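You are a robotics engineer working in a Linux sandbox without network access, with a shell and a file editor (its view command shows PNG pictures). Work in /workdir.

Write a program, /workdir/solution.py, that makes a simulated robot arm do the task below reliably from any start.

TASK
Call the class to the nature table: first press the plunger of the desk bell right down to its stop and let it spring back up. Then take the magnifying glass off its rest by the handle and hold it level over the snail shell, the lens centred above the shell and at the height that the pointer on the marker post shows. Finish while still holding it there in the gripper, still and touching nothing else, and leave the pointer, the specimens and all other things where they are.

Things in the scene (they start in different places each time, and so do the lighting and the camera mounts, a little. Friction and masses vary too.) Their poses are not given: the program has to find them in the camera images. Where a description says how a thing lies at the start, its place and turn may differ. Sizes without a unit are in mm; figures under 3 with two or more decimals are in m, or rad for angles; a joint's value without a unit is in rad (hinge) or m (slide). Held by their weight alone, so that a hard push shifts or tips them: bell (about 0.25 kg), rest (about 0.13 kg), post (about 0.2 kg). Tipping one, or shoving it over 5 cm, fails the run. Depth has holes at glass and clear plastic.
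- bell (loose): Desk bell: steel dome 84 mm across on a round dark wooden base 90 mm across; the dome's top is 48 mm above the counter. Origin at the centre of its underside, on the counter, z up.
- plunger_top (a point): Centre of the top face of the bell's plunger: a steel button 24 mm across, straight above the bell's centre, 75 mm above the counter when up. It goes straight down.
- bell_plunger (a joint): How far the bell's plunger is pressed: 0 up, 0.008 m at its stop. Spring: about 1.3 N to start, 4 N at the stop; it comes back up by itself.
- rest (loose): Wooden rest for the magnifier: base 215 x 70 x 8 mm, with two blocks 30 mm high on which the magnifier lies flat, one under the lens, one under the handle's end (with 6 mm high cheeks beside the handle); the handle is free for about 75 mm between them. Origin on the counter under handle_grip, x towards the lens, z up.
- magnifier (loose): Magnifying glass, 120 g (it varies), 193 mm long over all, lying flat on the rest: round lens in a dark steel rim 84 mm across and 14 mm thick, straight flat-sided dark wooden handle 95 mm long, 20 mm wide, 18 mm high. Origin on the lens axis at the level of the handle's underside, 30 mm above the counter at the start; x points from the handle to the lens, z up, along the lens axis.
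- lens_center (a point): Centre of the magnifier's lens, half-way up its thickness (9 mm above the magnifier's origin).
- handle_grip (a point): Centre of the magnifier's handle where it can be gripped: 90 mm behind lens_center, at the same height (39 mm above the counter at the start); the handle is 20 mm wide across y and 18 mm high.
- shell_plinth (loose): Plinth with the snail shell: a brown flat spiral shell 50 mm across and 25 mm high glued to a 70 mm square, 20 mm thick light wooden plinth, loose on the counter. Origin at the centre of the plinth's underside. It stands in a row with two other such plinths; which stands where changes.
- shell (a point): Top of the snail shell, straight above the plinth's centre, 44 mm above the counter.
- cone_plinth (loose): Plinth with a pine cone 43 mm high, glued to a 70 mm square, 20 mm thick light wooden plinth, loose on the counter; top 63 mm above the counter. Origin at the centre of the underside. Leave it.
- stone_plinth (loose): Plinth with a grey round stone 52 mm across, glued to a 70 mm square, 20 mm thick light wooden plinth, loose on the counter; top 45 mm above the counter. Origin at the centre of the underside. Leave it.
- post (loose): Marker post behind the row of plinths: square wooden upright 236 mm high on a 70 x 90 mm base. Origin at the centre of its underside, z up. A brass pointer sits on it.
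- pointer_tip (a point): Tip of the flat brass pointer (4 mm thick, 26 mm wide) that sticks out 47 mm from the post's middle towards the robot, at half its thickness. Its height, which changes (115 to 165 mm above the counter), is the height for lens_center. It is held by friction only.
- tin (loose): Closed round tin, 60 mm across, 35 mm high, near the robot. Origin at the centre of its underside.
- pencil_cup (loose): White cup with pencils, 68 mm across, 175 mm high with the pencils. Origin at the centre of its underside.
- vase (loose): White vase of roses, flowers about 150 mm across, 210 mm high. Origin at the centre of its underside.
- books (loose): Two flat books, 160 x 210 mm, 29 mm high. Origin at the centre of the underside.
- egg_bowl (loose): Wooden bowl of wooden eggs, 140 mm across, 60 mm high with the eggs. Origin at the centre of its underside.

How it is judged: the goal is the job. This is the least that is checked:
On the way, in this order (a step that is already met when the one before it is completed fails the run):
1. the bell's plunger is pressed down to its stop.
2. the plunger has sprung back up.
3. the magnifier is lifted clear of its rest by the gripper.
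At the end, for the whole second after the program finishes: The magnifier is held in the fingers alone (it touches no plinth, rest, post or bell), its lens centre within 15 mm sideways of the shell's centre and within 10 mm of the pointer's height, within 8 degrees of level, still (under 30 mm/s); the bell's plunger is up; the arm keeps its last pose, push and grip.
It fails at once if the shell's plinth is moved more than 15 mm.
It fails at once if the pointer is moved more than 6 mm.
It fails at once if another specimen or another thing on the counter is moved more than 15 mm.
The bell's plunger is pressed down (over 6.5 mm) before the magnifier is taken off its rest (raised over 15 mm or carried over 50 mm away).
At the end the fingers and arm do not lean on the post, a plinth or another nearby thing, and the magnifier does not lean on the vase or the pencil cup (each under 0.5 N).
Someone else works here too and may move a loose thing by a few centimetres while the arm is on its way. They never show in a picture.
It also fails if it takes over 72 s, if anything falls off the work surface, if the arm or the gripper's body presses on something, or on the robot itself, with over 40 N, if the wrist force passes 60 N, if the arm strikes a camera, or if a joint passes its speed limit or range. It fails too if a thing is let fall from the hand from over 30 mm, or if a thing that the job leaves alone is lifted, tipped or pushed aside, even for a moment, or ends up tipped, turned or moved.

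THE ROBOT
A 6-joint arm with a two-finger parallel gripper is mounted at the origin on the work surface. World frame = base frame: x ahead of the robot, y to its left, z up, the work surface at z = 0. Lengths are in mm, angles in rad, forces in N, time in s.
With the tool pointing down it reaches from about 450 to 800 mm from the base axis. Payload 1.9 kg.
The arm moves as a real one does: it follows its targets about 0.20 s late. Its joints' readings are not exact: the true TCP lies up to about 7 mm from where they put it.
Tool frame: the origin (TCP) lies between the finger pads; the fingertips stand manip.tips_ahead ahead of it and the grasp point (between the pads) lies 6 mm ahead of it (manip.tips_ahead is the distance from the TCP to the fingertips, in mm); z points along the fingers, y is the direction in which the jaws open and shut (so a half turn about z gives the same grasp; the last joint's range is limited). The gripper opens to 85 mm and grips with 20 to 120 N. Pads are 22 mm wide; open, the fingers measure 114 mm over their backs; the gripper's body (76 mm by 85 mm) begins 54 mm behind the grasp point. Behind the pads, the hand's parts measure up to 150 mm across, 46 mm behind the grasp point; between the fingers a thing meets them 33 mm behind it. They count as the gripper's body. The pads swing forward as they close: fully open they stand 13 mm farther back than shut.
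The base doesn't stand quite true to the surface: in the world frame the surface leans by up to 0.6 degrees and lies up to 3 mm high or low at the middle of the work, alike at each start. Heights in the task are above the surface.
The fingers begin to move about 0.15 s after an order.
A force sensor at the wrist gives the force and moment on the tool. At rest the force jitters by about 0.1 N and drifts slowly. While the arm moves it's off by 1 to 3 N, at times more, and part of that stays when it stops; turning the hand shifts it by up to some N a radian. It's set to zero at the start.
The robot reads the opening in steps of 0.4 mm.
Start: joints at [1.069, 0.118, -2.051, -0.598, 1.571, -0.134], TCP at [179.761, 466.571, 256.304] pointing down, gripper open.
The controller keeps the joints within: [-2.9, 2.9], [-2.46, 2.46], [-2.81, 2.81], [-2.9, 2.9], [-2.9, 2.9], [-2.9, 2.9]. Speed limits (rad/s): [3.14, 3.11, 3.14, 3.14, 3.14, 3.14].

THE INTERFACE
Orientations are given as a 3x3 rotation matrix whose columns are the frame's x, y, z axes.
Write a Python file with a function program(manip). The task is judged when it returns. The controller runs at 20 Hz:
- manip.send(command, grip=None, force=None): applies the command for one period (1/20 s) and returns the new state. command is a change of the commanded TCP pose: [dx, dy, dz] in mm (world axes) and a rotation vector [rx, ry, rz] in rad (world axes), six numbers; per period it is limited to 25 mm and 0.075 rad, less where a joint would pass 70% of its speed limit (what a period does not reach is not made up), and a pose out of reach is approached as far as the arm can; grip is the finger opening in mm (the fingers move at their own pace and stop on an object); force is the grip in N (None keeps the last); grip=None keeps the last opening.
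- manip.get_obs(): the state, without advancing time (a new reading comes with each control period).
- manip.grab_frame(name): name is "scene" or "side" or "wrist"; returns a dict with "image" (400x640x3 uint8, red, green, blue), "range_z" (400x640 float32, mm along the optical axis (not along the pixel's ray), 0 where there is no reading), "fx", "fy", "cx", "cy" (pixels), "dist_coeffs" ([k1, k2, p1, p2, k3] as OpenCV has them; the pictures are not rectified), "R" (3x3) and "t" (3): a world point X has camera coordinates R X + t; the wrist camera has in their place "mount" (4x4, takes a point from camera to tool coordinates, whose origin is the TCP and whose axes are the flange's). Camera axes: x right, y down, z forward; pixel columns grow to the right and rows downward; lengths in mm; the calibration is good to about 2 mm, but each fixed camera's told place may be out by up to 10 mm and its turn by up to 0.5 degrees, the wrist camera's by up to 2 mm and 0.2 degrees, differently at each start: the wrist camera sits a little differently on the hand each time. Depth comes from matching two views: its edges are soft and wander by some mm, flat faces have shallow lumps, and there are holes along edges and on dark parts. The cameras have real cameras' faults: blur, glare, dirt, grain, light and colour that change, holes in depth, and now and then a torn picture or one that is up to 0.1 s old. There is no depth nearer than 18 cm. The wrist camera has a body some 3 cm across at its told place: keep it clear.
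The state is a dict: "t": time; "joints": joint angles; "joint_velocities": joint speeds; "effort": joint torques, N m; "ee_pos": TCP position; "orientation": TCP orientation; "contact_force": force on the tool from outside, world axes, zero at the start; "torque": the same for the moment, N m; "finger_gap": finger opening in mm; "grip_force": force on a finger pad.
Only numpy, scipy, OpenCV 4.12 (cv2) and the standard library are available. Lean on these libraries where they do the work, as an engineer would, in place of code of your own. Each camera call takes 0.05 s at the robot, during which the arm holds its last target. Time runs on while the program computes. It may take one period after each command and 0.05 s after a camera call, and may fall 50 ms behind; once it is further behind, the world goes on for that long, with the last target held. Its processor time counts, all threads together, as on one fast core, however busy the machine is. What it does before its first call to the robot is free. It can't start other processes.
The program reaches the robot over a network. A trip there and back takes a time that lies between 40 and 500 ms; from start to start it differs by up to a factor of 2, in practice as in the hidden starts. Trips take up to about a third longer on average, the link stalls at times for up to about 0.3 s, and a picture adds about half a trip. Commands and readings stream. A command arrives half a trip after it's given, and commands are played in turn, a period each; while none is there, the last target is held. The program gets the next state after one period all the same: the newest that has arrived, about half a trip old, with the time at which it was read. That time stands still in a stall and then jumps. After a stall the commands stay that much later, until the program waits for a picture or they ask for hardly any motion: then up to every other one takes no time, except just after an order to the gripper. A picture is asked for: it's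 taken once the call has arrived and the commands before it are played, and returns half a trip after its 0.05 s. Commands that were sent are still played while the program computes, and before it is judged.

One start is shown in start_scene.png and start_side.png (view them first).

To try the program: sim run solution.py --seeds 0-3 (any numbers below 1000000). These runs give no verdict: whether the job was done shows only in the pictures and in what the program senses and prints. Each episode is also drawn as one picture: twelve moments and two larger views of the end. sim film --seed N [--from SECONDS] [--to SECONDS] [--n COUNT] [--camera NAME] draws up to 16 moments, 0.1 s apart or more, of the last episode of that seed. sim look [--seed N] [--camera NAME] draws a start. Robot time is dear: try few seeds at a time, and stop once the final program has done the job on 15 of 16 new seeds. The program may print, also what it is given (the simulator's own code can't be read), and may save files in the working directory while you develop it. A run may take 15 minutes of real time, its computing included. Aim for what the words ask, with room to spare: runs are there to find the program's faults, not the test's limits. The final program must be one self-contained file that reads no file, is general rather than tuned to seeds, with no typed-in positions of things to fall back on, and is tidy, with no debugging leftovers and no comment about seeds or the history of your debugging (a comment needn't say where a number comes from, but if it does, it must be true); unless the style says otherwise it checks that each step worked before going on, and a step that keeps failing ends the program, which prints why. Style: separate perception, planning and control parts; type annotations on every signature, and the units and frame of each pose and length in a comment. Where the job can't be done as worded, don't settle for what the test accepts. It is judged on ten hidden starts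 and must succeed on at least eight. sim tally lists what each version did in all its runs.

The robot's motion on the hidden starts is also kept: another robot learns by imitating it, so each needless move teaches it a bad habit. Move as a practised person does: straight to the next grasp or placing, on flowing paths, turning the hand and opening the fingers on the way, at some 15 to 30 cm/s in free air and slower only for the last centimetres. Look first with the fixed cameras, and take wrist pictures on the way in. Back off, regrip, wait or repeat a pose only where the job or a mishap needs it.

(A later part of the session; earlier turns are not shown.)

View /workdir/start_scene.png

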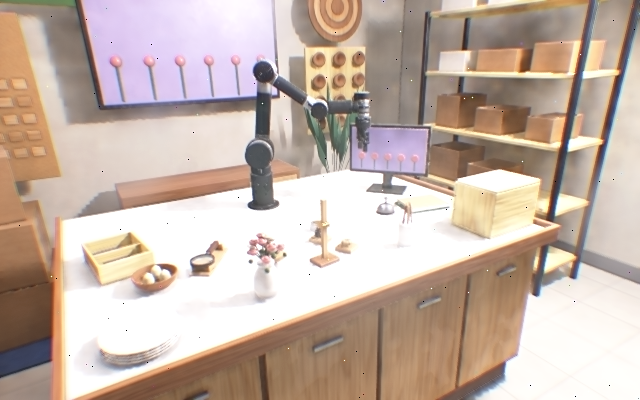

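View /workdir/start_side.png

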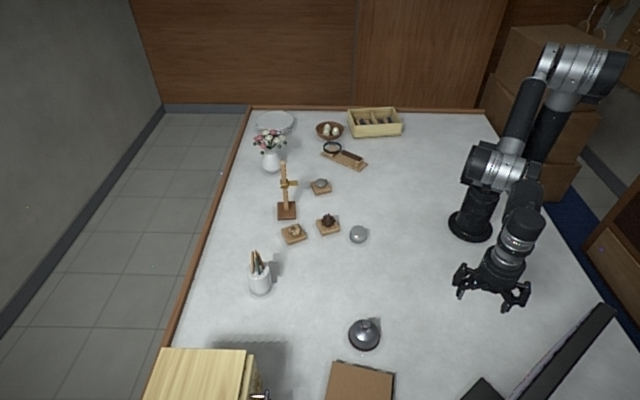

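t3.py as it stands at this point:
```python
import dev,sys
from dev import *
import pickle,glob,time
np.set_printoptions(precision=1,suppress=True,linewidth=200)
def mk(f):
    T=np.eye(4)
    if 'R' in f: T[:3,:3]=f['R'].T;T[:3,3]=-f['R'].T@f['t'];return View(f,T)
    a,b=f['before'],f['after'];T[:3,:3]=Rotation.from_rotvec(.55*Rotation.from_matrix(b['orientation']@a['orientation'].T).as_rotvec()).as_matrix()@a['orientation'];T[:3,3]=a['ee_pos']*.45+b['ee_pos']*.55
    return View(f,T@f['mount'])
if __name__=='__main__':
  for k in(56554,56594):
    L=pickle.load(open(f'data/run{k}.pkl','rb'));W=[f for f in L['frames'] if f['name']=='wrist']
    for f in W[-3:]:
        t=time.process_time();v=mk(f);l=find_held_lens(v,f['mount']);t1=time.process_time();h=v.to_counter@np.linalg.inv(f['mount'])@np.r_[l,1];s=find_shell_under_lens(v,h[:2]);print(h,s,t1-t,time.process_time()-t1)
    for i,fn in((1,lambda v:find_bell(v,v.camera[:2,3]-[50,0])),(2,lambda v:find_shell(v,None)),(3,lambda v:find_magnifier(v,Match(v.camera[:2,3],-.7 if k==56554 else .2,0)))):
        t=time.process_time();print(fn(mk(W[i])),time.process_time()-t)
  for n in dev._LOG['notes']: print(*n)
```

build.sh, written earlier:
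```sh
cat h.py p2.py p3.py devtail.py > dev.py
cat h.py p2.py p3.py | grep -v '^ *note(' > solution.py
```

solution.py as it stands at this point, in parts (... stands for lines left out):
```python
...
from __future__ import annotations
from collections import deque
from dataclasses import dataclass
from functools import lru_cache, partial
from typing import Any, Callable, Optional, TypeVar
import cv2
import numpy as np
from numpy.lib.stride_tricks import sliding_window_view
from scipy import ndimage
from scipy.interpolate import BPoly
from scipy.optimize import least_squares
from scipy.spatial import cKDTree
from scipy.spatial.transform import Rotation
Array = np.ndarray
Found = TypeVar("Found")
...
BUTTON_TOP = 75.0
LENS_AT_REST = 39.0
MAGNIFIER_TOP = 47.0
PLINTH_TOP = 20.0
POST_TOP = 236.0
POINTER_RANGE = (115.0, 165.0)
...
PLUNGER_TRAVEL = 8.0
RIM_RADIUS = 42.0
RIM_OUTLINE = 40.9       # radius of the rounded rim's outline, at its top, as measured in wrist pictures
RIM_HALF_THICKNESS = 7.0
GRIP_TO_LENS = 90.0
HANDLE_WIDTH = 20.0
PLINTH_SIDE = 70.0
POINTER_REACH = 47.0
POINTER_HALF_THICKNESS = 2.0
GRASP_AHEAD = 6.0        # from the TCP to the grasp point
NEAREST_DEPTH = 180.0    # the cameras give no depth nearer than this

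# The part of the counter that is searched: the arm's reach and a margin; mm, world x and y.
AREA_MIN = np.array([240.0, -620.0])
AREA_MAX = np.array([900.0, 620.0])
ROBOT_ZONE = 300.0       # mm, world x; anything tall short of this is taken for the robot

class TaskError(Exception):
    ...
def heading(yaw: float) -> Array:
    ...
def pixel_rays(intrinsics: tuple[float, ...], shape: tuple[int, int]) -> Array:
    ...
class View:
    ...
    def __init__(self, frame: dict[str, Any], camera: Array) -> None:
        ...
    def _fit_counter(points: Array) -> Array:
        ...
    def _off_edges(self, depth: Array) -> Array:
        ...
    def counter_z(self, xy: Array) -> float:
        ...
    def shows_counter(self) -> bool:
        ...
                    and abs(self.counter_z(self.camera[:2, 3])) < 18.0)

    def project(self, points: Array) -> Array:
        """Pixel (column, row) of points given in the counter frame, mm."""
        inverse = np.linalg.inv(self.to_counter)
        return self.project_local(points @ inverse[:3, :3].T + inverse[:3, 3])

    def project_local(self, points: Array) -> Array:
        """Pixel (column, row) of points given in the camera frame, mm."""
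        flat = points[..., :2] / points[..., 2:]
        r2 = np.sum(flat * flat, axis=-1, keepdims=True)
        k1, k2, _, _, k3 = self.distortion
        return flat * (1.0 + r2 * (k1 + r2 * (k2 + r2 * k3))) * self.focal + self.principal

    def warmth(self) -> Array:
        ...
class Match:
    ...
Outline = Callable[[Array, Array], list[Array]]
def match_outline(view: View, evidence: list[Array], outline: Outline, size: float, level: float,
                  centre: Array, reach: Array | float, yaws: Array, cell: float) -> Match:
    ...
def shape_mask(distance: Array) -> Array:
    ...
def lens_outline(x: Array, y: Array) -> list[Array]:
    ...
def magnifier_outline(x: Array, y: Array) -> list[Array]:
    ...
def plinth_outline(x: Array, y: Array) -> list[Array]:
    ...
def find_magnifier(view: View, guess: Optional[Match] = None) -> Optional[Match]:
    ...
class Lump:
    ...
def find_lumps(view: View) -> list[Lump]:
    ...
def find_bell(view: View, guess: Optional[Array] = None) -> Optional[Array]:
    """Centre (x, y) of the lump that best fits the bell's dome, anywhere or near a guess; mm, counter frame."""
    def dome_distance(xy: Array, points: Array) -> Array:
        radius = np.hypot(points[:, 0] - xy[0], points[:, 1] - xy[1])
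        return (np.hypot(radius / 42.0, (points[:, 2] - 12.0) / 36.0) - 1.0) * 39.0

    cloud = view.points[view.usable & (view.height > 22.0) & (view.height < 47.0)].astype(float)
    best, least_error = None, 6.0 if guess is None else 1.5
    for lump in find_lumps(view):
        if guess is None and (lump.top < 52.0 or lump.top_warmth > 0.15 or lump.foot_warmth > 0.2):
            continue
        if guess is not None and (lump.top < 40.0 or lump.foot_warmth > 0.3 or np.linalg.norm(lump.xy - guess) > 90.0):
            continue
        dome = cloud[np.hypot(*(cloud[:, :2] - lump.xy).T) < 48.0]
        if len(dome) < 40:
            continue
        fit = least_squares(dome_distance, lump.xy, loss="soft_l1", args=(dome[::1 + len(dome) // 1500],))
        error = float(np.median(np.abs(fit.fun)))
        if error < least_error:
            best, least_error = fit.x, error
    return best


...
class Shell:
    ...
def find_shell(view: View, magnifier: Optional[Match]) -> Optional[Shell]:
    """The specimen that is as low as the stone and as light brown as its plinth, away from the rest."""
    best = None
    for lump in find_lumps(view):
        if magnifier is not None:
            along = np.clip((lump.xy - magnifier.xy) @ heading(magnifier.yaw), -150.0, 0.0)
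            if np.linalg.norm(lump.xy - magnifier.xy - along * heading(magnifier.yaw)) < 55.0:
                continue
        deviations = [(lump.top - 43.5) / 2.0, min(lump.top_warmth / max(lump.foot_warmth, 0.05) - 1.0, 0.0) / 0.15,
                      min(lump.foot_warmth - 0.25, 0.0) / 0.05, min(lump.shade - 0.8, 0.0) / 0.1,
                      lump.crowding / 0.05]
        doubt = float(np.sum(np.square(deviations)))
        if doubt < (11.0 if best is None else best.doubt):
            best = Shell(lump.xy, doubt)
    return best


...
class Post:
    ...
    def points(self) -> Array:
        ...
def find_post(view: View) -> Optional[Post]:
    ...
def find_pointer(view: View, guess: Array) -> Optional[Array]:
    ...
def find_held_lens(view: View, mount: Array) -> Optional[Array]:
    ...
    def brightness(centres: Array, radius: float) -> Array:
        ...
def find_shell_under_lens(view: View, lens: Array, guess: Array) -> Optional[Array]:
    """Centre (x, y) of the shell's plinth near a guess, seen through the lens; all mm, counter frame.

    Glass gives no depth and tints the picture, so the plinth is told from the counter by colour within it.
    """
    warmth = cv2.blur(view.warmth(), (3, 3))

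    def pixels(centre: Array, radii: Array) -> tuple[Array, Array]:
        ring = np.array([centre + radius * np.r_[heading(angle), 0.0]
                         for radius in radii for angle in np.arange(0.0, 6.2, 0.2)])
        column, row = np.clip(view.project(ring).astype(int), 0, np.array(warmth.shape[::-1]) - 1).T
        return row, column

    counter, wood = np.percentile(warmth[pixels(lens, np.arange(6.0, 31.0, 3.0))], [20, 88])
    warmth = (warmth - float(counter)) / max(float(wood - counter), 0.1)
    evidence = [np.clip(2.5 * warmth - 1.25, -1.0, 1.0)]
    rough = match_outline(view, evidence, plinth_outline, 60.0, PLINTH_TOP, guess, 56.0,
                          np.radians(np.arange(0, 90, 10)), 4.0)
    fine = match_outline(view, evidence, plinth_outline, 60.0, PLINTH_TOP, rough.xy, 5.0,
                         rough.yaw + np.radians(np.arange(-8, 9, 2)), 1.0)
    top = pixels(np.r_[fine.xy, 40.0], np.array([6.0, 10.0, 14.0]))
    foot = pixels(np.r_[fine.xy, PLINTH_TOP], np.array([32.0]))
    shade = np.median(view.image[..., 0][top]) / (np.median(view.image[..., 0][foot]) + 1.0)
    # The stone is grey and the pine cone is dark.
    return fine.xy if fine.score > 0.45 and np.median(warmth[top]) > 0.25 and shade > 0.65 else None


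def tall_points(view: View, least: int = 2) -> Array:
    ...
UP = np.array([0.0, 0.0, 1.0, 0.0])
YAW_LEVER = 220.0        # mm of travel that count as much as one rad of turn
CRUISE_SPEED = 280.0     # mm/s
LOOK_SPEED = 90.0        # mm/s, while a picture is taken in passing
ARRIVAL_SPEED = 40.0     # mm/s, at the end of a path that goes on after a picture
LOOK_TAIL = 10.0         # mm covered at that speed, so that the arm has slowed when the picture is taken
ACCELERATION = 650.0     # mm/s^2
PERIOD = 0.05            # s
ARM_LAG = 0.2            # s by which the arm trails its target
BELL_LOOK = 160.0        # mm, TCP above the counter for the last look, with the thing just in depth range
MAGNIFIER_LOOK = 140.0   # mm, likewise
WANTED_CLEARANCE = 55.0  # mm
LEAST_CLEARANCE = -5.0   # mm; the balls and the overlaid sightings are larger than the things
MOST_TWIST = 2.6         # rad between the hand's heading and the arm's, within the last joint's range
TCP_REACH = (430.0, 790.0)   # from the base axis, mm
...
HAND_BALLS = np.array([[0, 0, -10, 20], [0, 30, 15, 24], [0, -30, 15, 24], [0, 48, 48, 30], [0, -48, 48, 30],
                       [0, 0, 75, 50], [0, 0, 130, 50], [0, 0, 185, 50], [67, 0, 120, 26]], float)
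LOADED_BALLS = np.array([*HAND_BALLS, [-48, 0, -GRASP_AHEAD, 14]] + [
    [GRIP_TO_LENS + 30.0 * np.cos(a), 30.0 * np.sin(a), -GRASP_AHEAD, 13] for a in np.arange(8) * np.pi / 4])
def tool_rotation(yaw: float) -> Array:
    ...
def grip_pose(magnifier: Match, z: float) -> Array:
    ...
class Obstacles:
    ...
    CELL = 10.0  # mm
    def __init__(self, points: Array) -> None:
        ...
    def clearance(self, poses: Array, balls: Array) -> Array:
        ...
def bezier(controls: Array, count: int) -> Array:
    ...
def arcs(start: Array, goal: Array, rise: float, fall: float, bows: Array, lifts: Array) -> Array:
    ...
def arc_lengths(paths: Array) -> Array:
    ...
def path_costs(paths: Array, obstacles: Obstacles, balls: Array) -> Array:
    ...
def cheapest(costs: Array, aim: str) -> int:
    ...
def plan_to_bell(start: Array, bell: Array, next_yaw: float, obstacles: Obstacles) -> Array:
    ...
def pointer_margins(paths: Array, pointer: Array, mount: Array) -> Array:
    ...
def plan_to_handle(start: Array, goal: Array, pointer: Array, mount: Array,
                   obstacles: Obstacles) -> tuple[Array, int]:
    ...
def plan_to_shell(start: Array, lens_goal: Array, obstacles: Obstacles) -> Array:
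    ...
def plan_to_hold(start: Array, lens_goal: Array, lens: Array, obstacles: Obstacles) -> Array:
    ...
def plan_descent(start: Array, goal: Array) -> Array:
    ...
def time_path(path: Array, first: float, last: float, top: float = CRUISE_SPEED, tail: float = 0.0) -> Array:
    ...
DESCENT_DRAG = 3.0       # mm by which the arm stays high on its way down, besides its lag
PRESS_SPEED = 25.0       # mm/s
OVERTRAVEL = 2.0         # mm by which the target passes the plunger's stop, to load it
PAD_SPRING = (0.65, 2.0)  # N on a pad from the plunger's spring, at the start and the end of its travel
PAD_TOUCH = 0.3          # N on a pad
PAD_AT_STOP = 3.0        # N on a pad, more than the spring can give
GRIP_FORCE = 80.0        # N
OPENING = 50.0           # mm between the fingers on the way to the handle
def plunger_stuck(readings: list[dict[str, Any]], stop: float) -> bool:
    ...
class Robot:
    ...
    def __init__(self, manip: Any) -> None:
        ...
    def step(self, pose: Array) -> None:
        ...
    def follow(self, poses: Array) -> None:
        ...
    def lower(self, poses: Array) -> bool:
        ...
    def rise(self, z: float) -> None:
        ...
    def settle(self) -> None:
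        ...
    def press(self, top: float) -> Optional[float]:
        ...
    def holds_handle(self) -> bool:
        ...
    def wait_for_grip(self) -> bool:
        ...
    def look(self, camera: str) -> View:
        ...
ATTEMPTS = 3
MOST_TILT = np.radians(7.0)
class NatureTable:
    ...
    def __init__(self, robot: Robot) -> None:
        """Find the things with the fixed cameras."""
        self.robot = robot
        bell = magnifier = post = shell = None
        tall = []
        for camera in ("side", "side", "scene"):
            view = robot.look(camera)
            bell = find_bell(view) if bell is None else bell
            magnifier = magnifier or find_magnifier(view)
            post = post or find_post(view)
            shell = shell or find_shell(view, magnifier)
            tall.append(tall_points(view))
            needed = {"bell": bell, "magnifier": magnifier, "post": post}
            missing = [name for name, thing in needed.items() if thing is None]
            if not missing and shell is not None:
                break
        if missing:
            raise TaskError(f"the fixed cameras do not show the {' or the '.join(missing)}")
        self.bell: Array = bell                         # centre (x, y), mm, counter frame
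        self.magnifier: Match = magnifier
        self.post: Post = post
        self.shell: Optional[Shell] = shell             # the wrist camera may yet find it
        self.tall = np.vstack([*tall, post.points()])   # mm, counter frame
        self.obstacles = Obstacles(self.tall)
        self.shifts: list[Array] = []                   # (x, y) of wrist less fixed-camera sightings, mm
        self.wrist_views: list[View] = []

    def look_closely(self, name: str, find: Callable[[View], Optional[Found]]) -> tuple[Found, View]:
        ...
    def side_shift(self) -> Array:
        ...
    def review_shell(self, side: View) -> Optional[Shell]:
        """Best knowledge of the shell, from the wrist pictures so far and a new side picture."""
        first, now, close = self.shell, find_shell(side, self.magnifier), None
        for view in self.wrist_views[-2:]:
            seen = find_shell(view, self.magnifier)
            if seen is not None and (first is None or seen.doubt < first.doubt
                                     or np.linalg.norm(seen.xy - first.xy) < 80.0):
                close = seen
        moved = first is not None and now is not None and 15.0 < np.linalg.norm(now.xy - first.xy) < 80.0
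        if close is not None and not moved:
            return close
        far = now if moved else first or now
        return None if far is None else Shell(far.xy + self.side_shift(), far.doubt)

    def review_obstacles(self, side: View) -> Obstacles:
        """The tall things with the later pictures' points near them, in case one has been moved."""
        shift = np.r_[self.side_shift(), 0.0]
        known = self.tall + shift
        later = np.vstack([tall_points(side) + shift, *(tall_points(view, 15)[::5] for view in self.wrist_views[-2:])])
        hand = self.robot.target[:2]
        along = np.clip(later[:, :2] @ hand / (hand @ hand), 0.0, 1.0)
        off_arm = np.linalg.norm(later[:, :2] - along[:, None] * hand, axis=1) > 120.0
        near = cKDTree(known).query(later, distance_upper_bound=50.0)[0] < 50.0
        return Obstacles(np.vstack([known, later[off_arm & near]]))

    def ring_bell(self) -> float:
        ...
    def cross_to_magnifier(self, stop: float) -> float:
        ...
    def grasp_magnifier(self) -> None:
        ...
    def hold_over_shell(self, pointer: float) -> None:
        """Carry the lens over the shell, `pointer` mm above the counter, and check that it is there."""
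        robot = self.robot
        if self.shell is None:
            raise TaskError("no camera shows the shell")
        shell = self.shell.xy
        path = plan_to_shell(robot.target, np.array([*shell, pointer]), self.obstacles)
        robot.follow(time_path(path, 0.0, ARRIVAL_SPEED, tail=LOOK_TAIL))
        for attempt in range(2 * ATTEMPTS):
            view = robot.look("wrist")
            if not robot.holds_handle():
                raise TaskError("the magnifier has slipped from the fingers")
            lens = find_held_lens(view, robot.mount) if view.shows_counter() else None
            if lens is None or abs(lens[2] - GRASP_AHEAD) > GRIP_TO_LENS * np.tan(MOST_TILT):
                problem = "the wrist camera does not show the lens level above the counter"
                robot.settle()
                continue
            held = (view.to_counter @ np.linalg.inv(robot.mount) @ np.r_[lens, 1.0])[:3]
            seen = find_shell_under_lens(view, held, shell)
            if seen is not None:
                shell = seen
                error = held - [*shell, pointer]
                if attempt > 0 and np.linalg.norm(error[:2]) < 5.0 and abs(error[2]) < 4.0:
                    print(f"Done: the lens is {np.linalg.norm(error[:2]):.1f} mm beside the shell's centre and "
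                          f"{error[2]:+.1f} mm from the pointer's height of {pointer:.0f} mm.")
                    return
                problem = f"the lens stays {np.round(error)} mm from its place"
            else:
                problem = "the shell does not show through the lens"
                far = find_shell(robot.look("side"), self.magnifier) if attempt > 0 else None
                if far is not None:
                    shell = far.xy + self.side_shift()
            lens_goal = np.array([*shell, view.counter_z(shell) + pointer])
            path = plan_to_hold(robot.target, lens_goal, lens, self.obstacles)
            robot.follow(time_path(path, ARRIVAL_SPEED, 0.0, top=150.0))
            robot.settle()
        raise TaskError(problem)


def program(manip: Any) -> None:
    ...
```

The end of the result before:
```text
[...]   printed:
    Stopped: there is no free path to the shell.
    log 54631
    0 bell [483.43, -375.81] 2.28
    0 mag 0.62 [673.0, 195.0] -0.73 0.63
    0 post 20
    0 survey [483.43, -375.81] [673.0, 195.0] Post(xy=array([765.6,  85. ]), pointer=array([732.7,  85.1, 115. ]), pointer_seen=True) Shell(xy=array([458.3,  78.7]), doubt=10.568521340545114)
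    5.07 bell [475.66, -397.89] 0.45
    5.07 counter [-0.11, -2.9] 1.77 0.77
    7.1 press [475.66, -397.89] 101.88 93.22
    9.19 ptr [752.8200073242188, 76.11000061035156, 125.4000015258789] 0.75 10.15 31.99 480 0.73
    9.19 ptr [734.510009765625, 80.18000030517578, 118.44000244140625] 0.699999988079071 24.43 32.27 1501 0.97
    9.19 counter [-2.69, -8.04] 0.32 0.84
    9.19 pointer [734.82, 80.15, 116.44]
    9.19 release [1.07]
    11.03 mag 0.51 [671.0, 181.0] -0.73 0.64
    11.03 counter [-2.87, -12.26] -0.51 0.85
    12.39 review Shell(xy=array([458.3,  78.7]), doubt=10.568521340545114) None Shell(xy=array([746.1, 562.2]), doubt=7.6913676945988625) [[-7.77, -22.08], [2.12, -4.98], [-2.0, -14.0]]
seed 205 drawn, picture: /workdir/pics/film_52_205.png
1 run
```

```bash
cd /workdir; cat > t9.py <<'E'
from t3 import *
L=pickle.load(open('data/run54631.pkl','rb'));ims=[]
for f in L['frames']:
    v=mk(f);print(f['name'],f['after']['t'],f['after']['ee_pos']);im=f['image'][...,::-1].copy()
    for l in find_lumps(v):
        if 36<l.top<60 and l.xy[1]>-450: print('  ',l.xy,'top %.1f warm %.2f %.2f shade %.2f crowd %.2f'%(l.top,l.top_warmth,l.foot_warmth,l.shade,l.crowding));cv2.circle(im,tuple(v.project(np.r_[l.xy,l.top]).astype(int)),2,(0,0,255),-1)
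    ims.append(im)
ims[0]=cv2.resize(ims[0][110:270,200:456],(640,400),interpolation=2)
cv2.imwrite('a.png',np.vstack([np.hstack(ims[:3]),np.hstack((ims[3:]+ims)[:3])]))
E
python3 t9.py
```

View /workdir/a.png

```text
side 0.2 [179.7 466.4 255.8]
   [376.   58.5] top 37.2 warm -0.05 -0.03 shade 0.97 crowd 0.16
   [452.9 108.9] top 46.0 warm 0.00 0.31 shade 0.77 crowd 0.00
   [572.5 281.8] top 48.3 warm 0.44 0.34 shade 0.49 crowd 0.49
   [ 618.5 -182. ] top 42.7 warm 0.06 0.09 shade 0.93 crowd 0.00
   [619.9 244.2] top 48.7 warm 0.43 0.32 shade 0.52 crowd 0.52
   [677.4 -47.7] top 58.8 warm 0.08 0.20 shade 0.69 crowd 0.00
side 0.5333 [179.7 466.4 255.8]
   [371.8  58.5] top 37.3 warm -0.05 -0.03 shade 0.96 crowd 0.00
   [452.3 107.8] top 46.6 warm 0.00 0.31 shade 0.76 crowd 0.00
   [616.6 247.7] top 49.8 warm 0.44 0.32 shade 0.51 crowd 0.49
   [ 618.5 -180.4] top 43.0 warm 0.07 0.10 shade 0.93 crowd 0.00
   [676.5 -48.1] top 54.9 warm 0.08 0.21 shade 0.69 crowd 0.00
scene 0.8083 [179.7 466.4 255.8]
   [376.2  49.9] top 37.3 warm 0.04 0.05 shade 1.01 crowd 0.15
   [458.3  78.7] top 42.3 warm 0.11 0.18 shade 0.79 crowd 0.05
   [ 489.4 -381.2] top 48.2 warm -0.01 0.19 shade 1.43 crowd 0.05
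   [682.1 -65.9] top 50.3 warm 0.58 0.32 shade 0.35 crowd 0.00
wrist 5.5417 [ 483.9 -375.3  164.8]
   [ 608.9 -189.1] top 42.7 warm 0.26 0.38 shade 0.90 crowd 0.00
wrist 9.475 [570.9   5.1 216.1]
   [596.5 236. ] top 48.3 warm 0.09 0.66 shade 1.79 crowd 0.53
   [ 609.6 -201.7] top 42.7 warm 0.34 0.42 shade 0.92 crowd 0.00
   [693.5 146.4] top 46.3 warm -0.08 0.43 shade 0.62 crowd 0.72
   [720. 288.] top 46.9 warm 0.07 0.04 shade 1.42 crowd 0.03
wrist 11.2833 [606.9 254.9 145.1]
   [451.2  94. ] top 44.9 warm -0.01 0.43 shade 0.59 crowd 0.00
   [745.7 562.1] top 38.6 warm 0.32 0.27 shade 0.79 crowd 0.00
side 12.675 [603.9 241.6  45.7]
   [ 478.  -388.2] top 56.8 warm -0.04 -0.02 shade 0.99 crowd 0.10
   [ 620.7 -181.2] top 43.1 warm 0.05 0.09 shade 0.98 crowd 0.00
side 13.2583 [604.1 241.4  45.5]
   [ 619.2 -179.3] top 42.5 warm 0.06 0.08 shade 0.99 crowd 0.00
   [686.6 -48.1] top 58.1 warm 0.09 0.21 shade 0.62 crowd 0.04
scene 13.5333 [604.3 241.5  45.5]
   [490.3 517.6] top 37.3 warm 0.11 0.13 shade 1.00 crowd 0.15
   [684.7 -70.8] top 51.6 warm 0.59 0.22 shade 0.34 crowd 0.00
```

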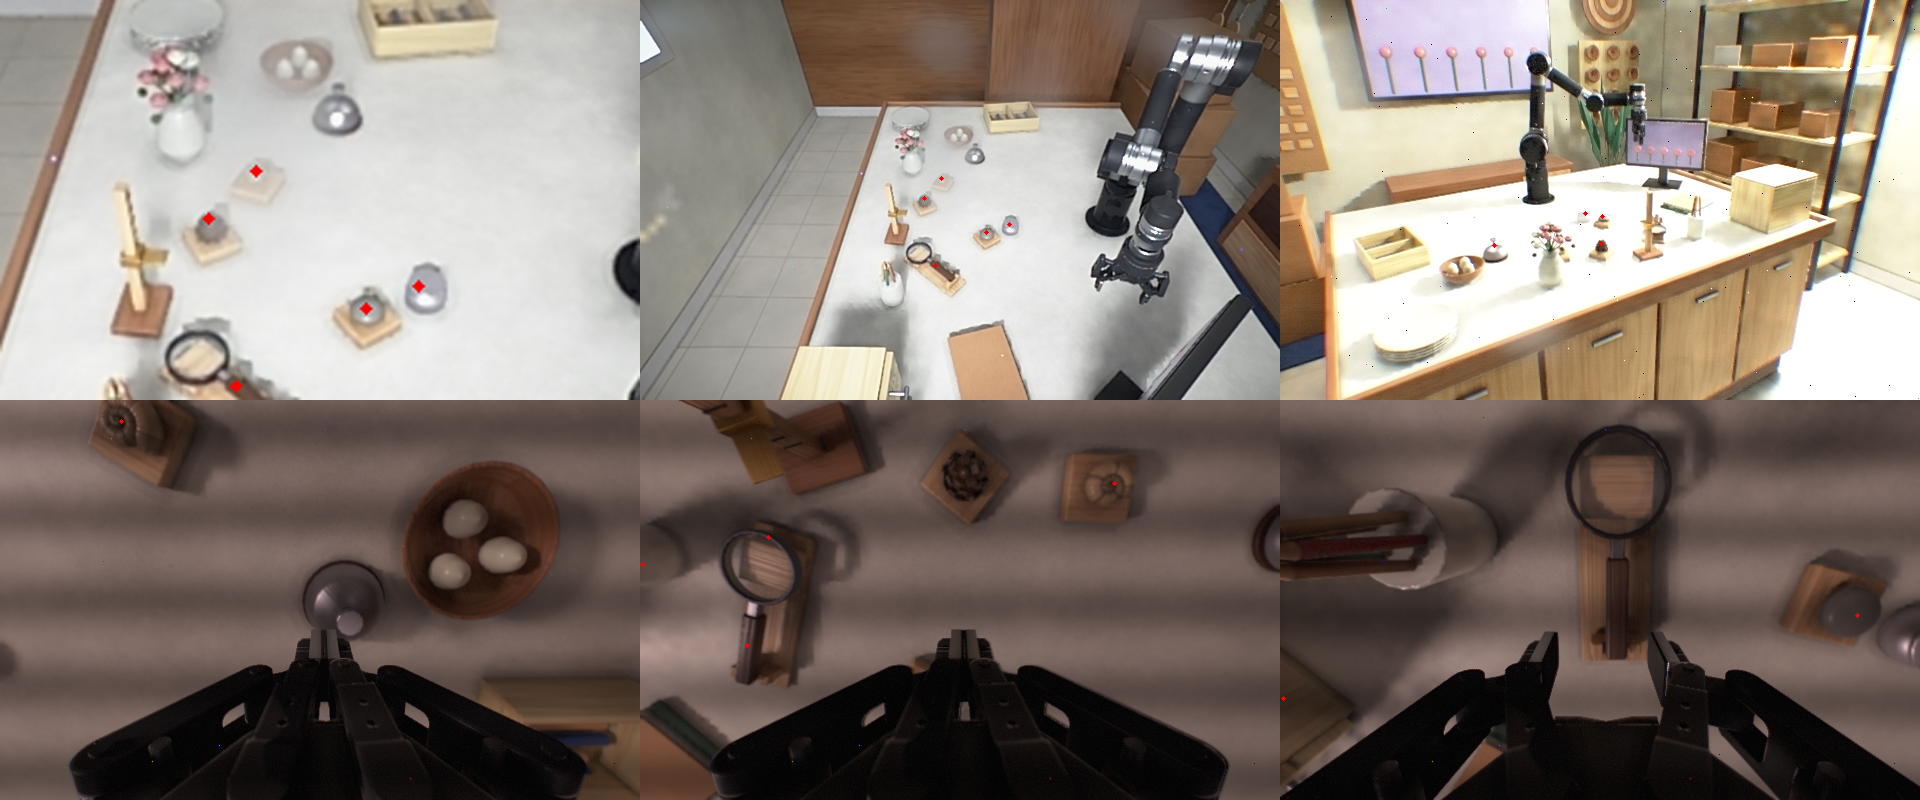

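```bash
cd /workdir; python3 - <<'E'
def rep(a,b):
    global s
    assert a in s,a
    s=s.replace(a,b)
s=open('h.py').read()
rep("    def project_local(",'''    def frames(self, point: Array, border: float) -> bool:
        """Whether a point (mm, counter frame) shows at least `border` pixels inside the picture."""
        pixel = self.project(point)
        return bool(np.all((pixel > border) & (pixel < np.array(self.valid.shape[::-1]) - border)))

    def project_local(''')
rep("NEAREST_DEPTH =","FARTHEST_SHELL = 860.0   # from the base axis; the lens cannot be held farther out\nNEAREST_DEPTH =")
open('h.py','w').write(s)
s=open('p2.py').read()
rep("    for lump in find_lumps(view):\n        if magnifier is not None:","    for lump in find_lumps(view):\n        if np.linalg.norm(lump.xy) > FARTHEST_SHELL or not view.frames(np.r_[lump.xy, lump.top], 20.0):\n            continue\n        if magnifier is not None:")
rep("min(lump.foot_warmth - 0.25, 0.0) / 0.05, min(lump.shade - 0.8, 0.0) / 0.1","min(lump.foot_warmth - 0.25, 0.0) / 0.08, min(lump.shade - 0.75, 0.0) / 0.1")
rep("shade > 0.65","shade > 0.6")
open('p2.py','w').write(s)
s=open('p3.py').read()
rep("            if not missing and shell is not None:","            if not missing:")
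i=s.index('        first, now, close');j=s.index('    def review_obstacles')
s=s[:i]+'''        first, now = self.shell, find_shell(side, self.magnifier)
        far = [Shell(seen.xy + self.side_shift(), seen.doubt) for seen in (first, now) if seen is not None]
        close = [find_shell(view, self.magnifier) for view in self.wrist_views]
        moved = len(far) == 2 and np.linalg.norm(far[0].xy - far[1].xy) > 15.0
        # From the least to the most exact; the wrist camera is the better, unless the shell has since been moved.
        sightings = [seen for seen in (close + far if moved else far + close) if seen is not None]
        note('review', [(seen.xy, round(seen.doubt, 1)) for seen in sightings], np.array(self.shifts))
        if not sightings:
            return None
        surest = min(sightings, key=lambda seen: seen.doubt)
        return [seen for seen in sightings if np.linalg.norm(seen.xy - surest.xy) < 70.0][-1]

'''+s[j:]
rep('''        if self.shell is None:
            raise TaskError("no camera shows the shell")
        shell = self.shell.xy
''','''        sighting = self.shell or find_shell(robot.look("scene"), self.magnifier)
        if sighting is None:
            raise TaskError("no camera shows the shell")
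        shell = sighting.xy
''')
rep('''                far = find_shell(robot.look("side"), self.magnifier) if attempt > 0 else None
                if far is not None:
                    shell = far.xy + self.side_shift()
''','''                if attempt > 0:
                    self.shell, self.wrist_views = None, [view]
                    sighting = self.review_shell(robot.look("side"))
                    shell = shell if sighting is None else sighting.xy
''')
open('p3.py','w').write(s)
E
sh build.sh; cat > t10.py <<'E'
import dev
from t3 import *
class R: pass
for fn in sorted(glob.glob('data/run*')):
    L=pickle.load(open(fn,'rb'));F=L['frames'];S=[f for f in F if f['name']=='side'];g=[f for f in S if f['after']['t']>5][0]
    t=NatureTable.__new__(NatureTable);v=mk(S[0]);t.magnifier=find_magnifier(v);t.shell=find_shell(v,t.magnifier);t.shifts=[np.array([-3,-10.])]
    t.wrist_views=[mk(f) for f in F if f['name']=='wrist' and 1<f['after']['t']<g['after']['t'] and f['after']['ee_pos'][2]>100]
    dev._LOG['notes'].clear();sv=mk(g);t0=time.process_time();s=t.review_shell(sv);print(fn[8:13],s.xy,'%.2f'%(time.process_time()-t0),dev._LOG['notes'][-1][2].replace('array',''))
print([round(find_shell(v,find_magnifier(v)).doubt,1) for v in (mk(pickle.load(open(fn,'rb'))['side']) for fn in glob.glob('data/cap*'))])
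E
python3 t10.py; awk 'length>120' solution.py; sim run solution.py --seeds 205,300-303
```

```text
54365 [509.3 -36.4] 0.04 [(([511.1, -17.5]), 0.3), (([510.2, -17.3]), 0.4), (([509.3, -36.4]), 1.5)]
54497 [ 650.3 -223.7] 0.06 [(([ 651. , -214.3]), 1.1), (([ 653.4, -216.7]), 0.0), (([ 646.6, -218.7]), 2.9), (([ 650.3, -223.7]), 3.3)]
54631 [ 609.6 -201.7] 0.04 [(([ 615.5, -192. ]), 8.6), (([ 617.7, -191.2]), 10.4), (([ 608.9, -189.1]), 4.8), (([ 609.6, -201.7]), 1.5)]
54683 [492.4 -42.1] 0.04 [(([490.4, -50.8]), 1.0), (([493.1, -44.4]), 6.9), (([492.4, -42.1]), 0.6)]
54775 [510.3  69.1] 0.05 [(([500.3,  65.1]), 0.7), (([499.6,  64.8]), 0.4), (([507.6,  66.5]), 3.4), (([511.1,  67.6]), 2.7), (([510.3,  69.1]), 1.9)]
54914 [694.    9.4] 0.04 [(([693.9,  10.4]), 0.6), (([694. ,   9.4]), 0.0)]
55310 [488.1 -44. ] 0.04 [(([489.7, -41.4]), 1.2), (([487.3, -43.7]), 1.1), (([502.8, -35. ]), 2.3), (([488.1, -44. ]), 4.7)]
55416 [472.2  87.1] 0.03 [(([484.9,  86.4]), 0.0), (([486.2,  86.5]), 0.2), (([472.2,  87.1]), 6.1)]
55743 [577.5 -83.8] 0.03 [(([578.2, -76.1]), 1.5), (([579.1, -76.9]), 2.3), (([573.2, -78.9]), 5.1), (([577.5, -83.8]), 3.4)]
56398 [ 581.5 -213. ] 0.04 [(([ 586.3, -205.9]), 0.2), (([ 582.5, -205.8]), 0.0), (([ 582.2, -205.8]), 0.5), (([ 581.5, -213. ]), 1.0)]
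56493 [439.4  48.6] 0.04 [(([431.9,  49.8]), 0.1), (([439.4,  48.6]), 4.5)]
56554 [419.5  62.9] 0.04 [(([413.8,  61.1]), 1.6), (([405.9,  72.2]), 1.3), (([420.5,  58. ]), 3.4), (([419.5,  62.9]), 2.9)]
56594 [492.1 146.6] 0.04 [(([488.5, 143.6]), 0.2), (([488.9, 144. ]), 0.1), (([492.1, 146.6]), 1.0)]
57474 [667.5 242. ] 0.05 [(([673.2, 249.4]), 0.3), (([672.4, 249.6]), 0.4), (([667.5, 242. ]), 1.6)]
57631 [642.4 173.5] 0.04 [(([643. , 187.1]), 0.3), (([640.4, 185.2]), 0.2), (([642.4, 173.5]), 0.4)]
57752 [589.9 175.3] 0.04 [(([597. , 153.6]), 2.1), (([597.6, 152.3]), 0.8), (([596.6, 165.1]), 1.2), (([589.9, 175.3]), 0.4)]
58850 [690.2  46.1] 0.04 [(([697.2,  68.7]), 0.0), (([701.3,  69.6]), 0.2), (([690.2,  46.1]), 4.1)]
[0.0, 0.0, 0.1, 0.1, 0.1, 0.1, 1.5, 0.1, 0.1, 0.8, 0.1, 0.3, 0.2, 1.2, 0.3, 0.9, 1.3, 0.0, 1.0, 1.3, 0.2, 0.1, 1.6, 1.1]
seed 205: ran (17.59 s, 0.42 s of it while the program computed)
  peaks (forces smoothed over 0.04 s; joint_speed as a share of its limit): {'wrist_N': 10.77, 'joint_speed': 0.26}; upsets: ['bell was moved 21 mm at 4.3 s']
  printed:
    Done: the lens is 1.7 mm beside the shell's centre and +1.0 mm from the pointer's height of 117 mm.
seed 300: ran (14.0 s, 0.36 s of it while the program computed)
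  peaks (forces smoothed over 0.04 s; joint_speed as a share of its limit): {'wrist_N': 12.69, 'joint_speed': 0.23}; upsets: ['bell was moved 15 mm at 1.6 s']
  printed:
    Done: the lens is 0.5 mm beside the shell's centre and -0.4 mm from the pointer's height of 155 mm.
seed 301: ran (14.47 s, 0.36 s of it while the program computed)
  peaks (forces smoothed over 0.04 s; joint_speed as a share of its limit): {'wrist_N': 9.57, 'joint_speed': 0.25}; upsets: ['bell was moved 23 mm at 1.5 s']
  printed:
    Done: the lens is 2.2 mm beside the shell's centre and -0.3 mm from the pointer's height of 140 mm.
seed 302: ran (15.06 s, 0.23 s of it while the program computed)
  peaks (forces smoothed over 0.04 s; joint_speed as a share of its limit): {'wrist_N': 9.87, 'joint_speed': 0.25}; upsets: ['bell was moved 35 mm at 2.0 s']
  printed:
    Done: the lens is 0.9 mm beside the shell's centre and +3.2 mm from the pointer's height of 128 mm.
seed 303: ran (14.68 s, 0.27 s of it while the program computed)
  peaks (forces smoothed over 0.04 s; joint_speed as a share of its limit): {'wrist_N': 12.14, 'joint_speed': 0.23}
  printed:
    Done: the lens is 0.6 mm beside the shell's centre and -0.3 mm from the pointer's height of 144 mm.
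seed 205 drawn, picture: /workdir/pics/film_57_205.png
seed 300 drawn, picture: /workdir/pics/film_57_300.png
seed 301 drawn, picture: /workdir/pics/film_57_301.png
seed 302 drawn, picture: /workdir/pics/film_57_302.png
seed 303 drawn, picture: /workdir/pics/film_57_303.png
5 run
```

```bash
cd /workdir; sim run solution.py --seeds 304-315 | grep -v drawn; python3 - <<'E'
import cv2,glob,numpy as np
T=[]
for s in range(300,316):
    im=cv2.imread(sorted(glob.glob(f'/workdir/pics/film_*_{s}.png'))[-1])[675:]
    t=np.hstack([cv2.resize(im[:300,150:450],(200,200)),cv2.resize(im[100:380,750:1030],(280,280))[:, :]]) if False else np.hstack([cv2.resize(im[:380,150:450],(220,280)),im[100:380,750:1030]])
    cv2.putText(t,str(s),(5,270),0,.7,(0,255,255),2);T.append(t)
cv2.imwrite('/workdir/a.png',np.vstack([np.hstack(T[i:i+4]) for i in range(0,16,4)]))
E
```

View /workdir/a.png

```text
seed 304: ran (18.21 s, 0.39 s of it while the program computed)
  peaks (forces smoothed over 0.04 s; joint_speed as a share of its limit): {'wrist_N': 11.93, 'joint_speed': 0.23}
  printed:
    Done: the lens is 2.2 mm beside the shell's centre and -0.4 mm from the pointer's height of 162 mm.
seed 305: ran (15.07 s, 0.71 s of it while the program computed)
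  peaks (forces smoothed over 0.04 s; joint_speed as a share of its limit): {'wrist_N': 8.36, 'joint_speed': 0.31}; upsets: ['bell was moved 32 mm at 1.6 s']
  printed:
    Done: the lens is 1.5 mm beside the shell's centre and +2.3 mm from the pointer's height of 119 mm.
seed 306: ran (15.11 s, 1.5 s of it while the program computed)
  peaks (forces smoothed over 0.04 s; joint_speed as a share of its limit): {'wrist_N': 11.63, 'joint_speed': 0.31}; upsets: ['bell was moved 31 mm at 2.1 s']
  printed:
    Done: the lens is 1.8 mm beside the shell's centre and -2.9 mm from the pointer's height of 163 mm.
seed 307: ran (16.96 s, 0.66 s of it while the program computed)
  peaks (forces smoothed over 0.04 s; joint_speed as a share of its limit): {'wrist_N': 10.8, 'joint_speed': 0.22}
  printed:
    Done: the lens is 2.3 mm beside the shell's centre and -1.5 mm from the pointer's height of 119 mm.
seed 308: ran (14.47 s, 0.28 s of it while the program computed)
  peaks (forces smoothed over 0.04 s; joint_speed as a share of its limit): {'wrist_N': 9.35, 'joint_speed': 0.23}; upsets: ['bell was moved 21 mm at 1.9 s']
  printed:
    Done: the lens is 1.3 mm beside the shell's centre and +0.6 mm from the pointer's height of 126 mm.
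seed 309: ran (16.13 s, 0.28 s of it while the program computed)
  peaks (forces smoothed over 0.04 s; joint_speed as a share of its limit): {'wrist_N': 13.05, 'joint_speed': 0.24}
  printed:
    Done: the lens is 1.4 mm beside the shell's centre and -0.2 mm from the pointer's height of 120 mm.
seed 310: ran (15.81 s, 0.29 s of it while the program computed)
  peaks (forces smoothed over 0.04 s; joint_speed as a share of its limit): {'wrist_N': 17.46, 'joint_speed': 0.32}
  printed:
    Done: the lens is 1.2 mm beside the shell's centre and +0.9 mm from the pointer's height of 128 mm.
seed 311: ran (15.79 s, 0.48 s of it while the program computed)
  peaks (forces smoothed over 0.04 s; joint_speed as a share of its limit): {'wrist_N': 9.94, 'joint_speed': 0.25}
  printed:
    Done: the lens is 1.8 mm beside the shell's centre and +3.1 mm from the pointer's height of 143 mm.
seed 312: ran (16.14 s, 0.21 s of it while the program computed)
  peaks (forces smoothed over 0.04 s; joint_speed as a share of its limit): {'wrist_N': 9.46, 'joint_speed': 0.28}; upsets: ['bell was moved 31 mm at 3.9 s']
  printed:
    Done: the lens is 2.2 mm beside the shell's centre and -0.4 mm from the pointer's height of 139 mm.
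seed 313: ran (15.72 s, 0.23 s of it while the program computed)
  peaks (forces smoothed over 0.04 s; joint_speed as a share of its limit): {'wrist_N': 10.86, 'joint_speed': 0.32}; upsets: ['bell was moved 16 mm at 3.5 s']
  printed:
    Done: the lens is 0.9 mm beside the shell's centre and +2.2 mm from the pointer's height of 115 mm.
seed 314: ran (13.78 s, 0.24 s of it while the program computed)
  peaks (forces smoothed over 0.04 s; joint_speed as a share of its limit): {'wrist_N': 10.63, 'joint_speed': 0.29}; upsets: ['bell was moved 18 mm at 1.5 s']
  printed:
    Done: the lens is 0.8 mm beside the shell's centre and +0.9 mm from the pointer's height of 137 mm.
seed 315: ran (15.55 s, 0.26 s of it while the program computed)
  peaks (forces smoothed over 0.04 s; joint_speed as a share of its limit): {'wrist_N': 15.39, 'joint_speed': 0.23}
  printed:
    Done: the lens is 2.3 mm beside the shell's centre and +2.1 mm from the pointer's height of 126 mm.
12 run
```

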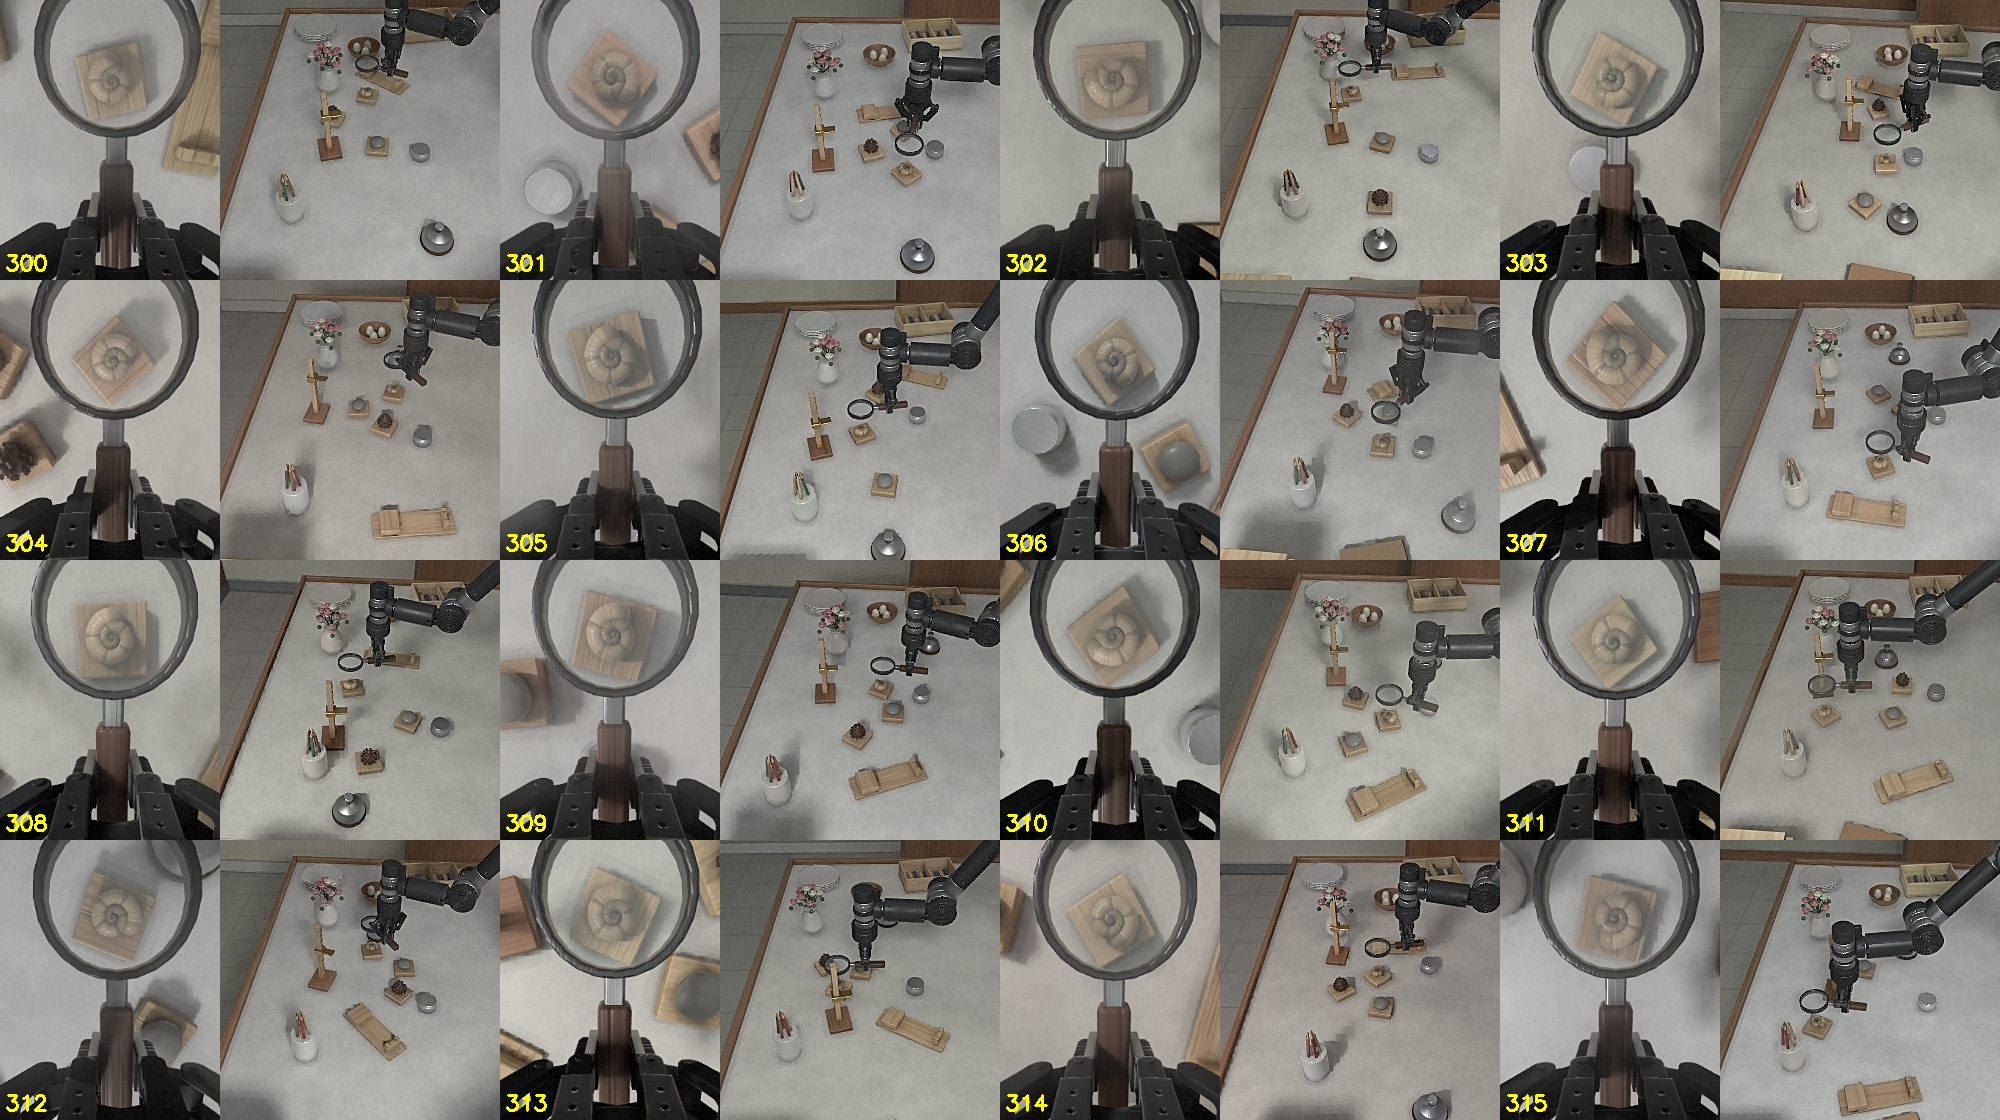

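```bash
cd /workdir; sim film --seed 313 --from 10.5 --to 15.7 --n 8 --camera wrist; sim film --seed 302 --from 10 --to 15 --n 8 --camera wrist; python3 -c "
import cv2,glob,numpy as np
cv2.imwrite('a.png',np.vstack([cv2.imread(sorted(glob.glob(f'pics/part_*_{s}.png'))[-1]) for s in (313,302)]))"; sim tally; grep -nE 'note|open\(|pickle|seed' solution.py; wc -l solution.py
```

View /workdir/a.png

```text
picture: /workdir/pics/part_1_313.png
picture: /workdir/pics/part_2_302.png
version 1, cap.py: 6 runs, on seeds 0-5; peak wrist force 0 N, highest fall 0 mm, largest shift of a thing to be left alone 0 mm
version 2, fly.py: 3 runs, on seeds 0-2; peak wrist force 1 N, highest fall 0 mm, largest shift of a thing to be left alone 0 mm
version 3, cap.py: 18 runs, on seeds 6-23; peak wrist force 0 N, highest fall 0 mm, largest shift of a thing to be left alone 0 mm
version 4, dev.py: 2 runs, on seeds 0-1; peak wrist force 32 N, highest fall 0 mm, largest shift of a thing to be left alone 0 mm
version 5, dev.py: 4 runs, on seeds 2-5; peak wrist force 12 N, highest fall 0 mm, largest shift of a thing to be left alone 0 mm
version 6, dev.py: 4 runs, on seeds 7,18-19,23; peak wrist force 17 N, highest fall 0 mm, largest shift of a thing to be left alone 0 mm
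version 7, dev.py: 6 runs, on seeds 100-105; peak wrist force 16 N, highest fall 0 mm, largest shift of a thing to be left alone 0 mm
version 8, solution.py: 8 runs, on seeds 200-207; peak wrist force 16 N, highest fall 0 mm, largest shift of a thing to be left alone 0 mm
version 9, dev.py: 1 runs, on seeds 205; peak wrist force 11 N, highest fall 0 mm, largest shift of a thing to be left alone 0 mm
version 10, solution.py as it stands: 17 runs, on seeds 205,300-315; peak wrist force 18 N, highest fall 0 mm, largest shift of a thing to be left alone 0 mm
970 solution.py
```

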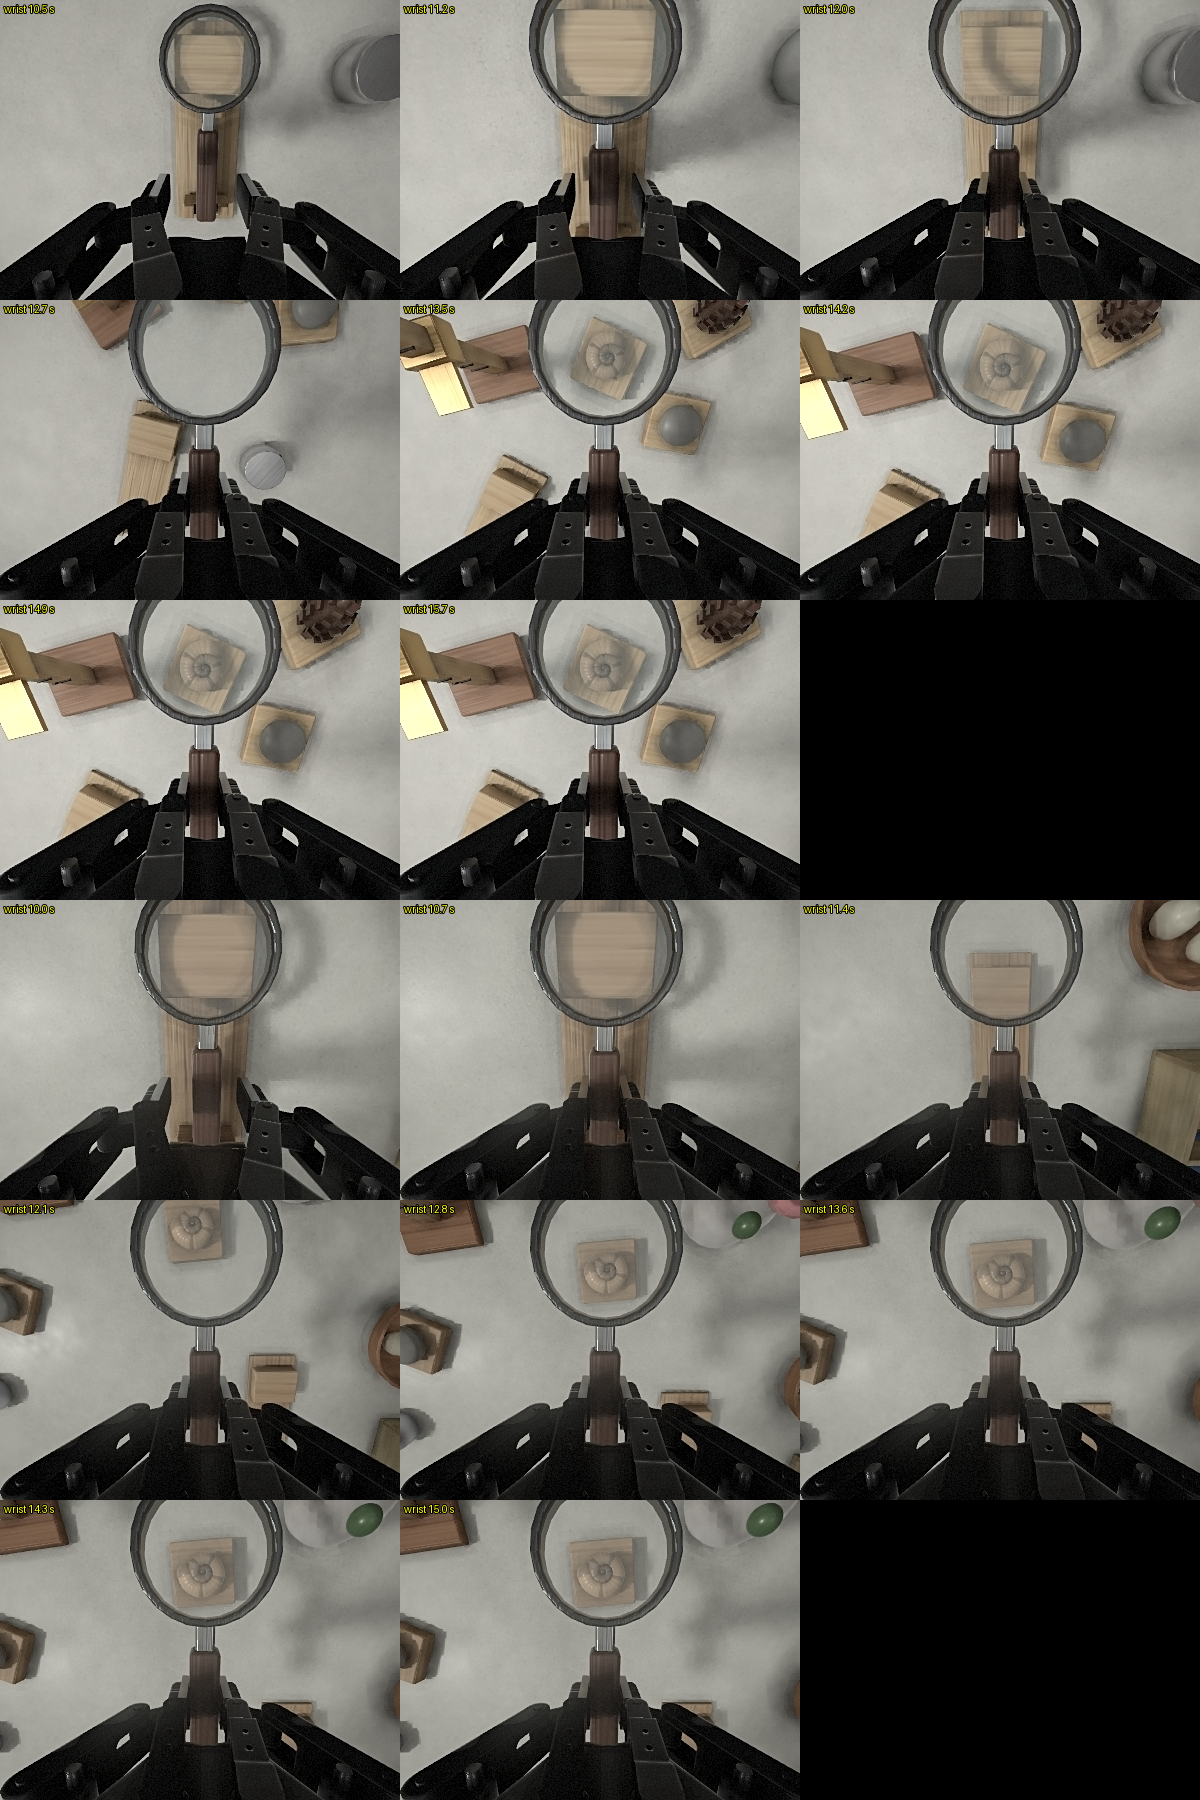

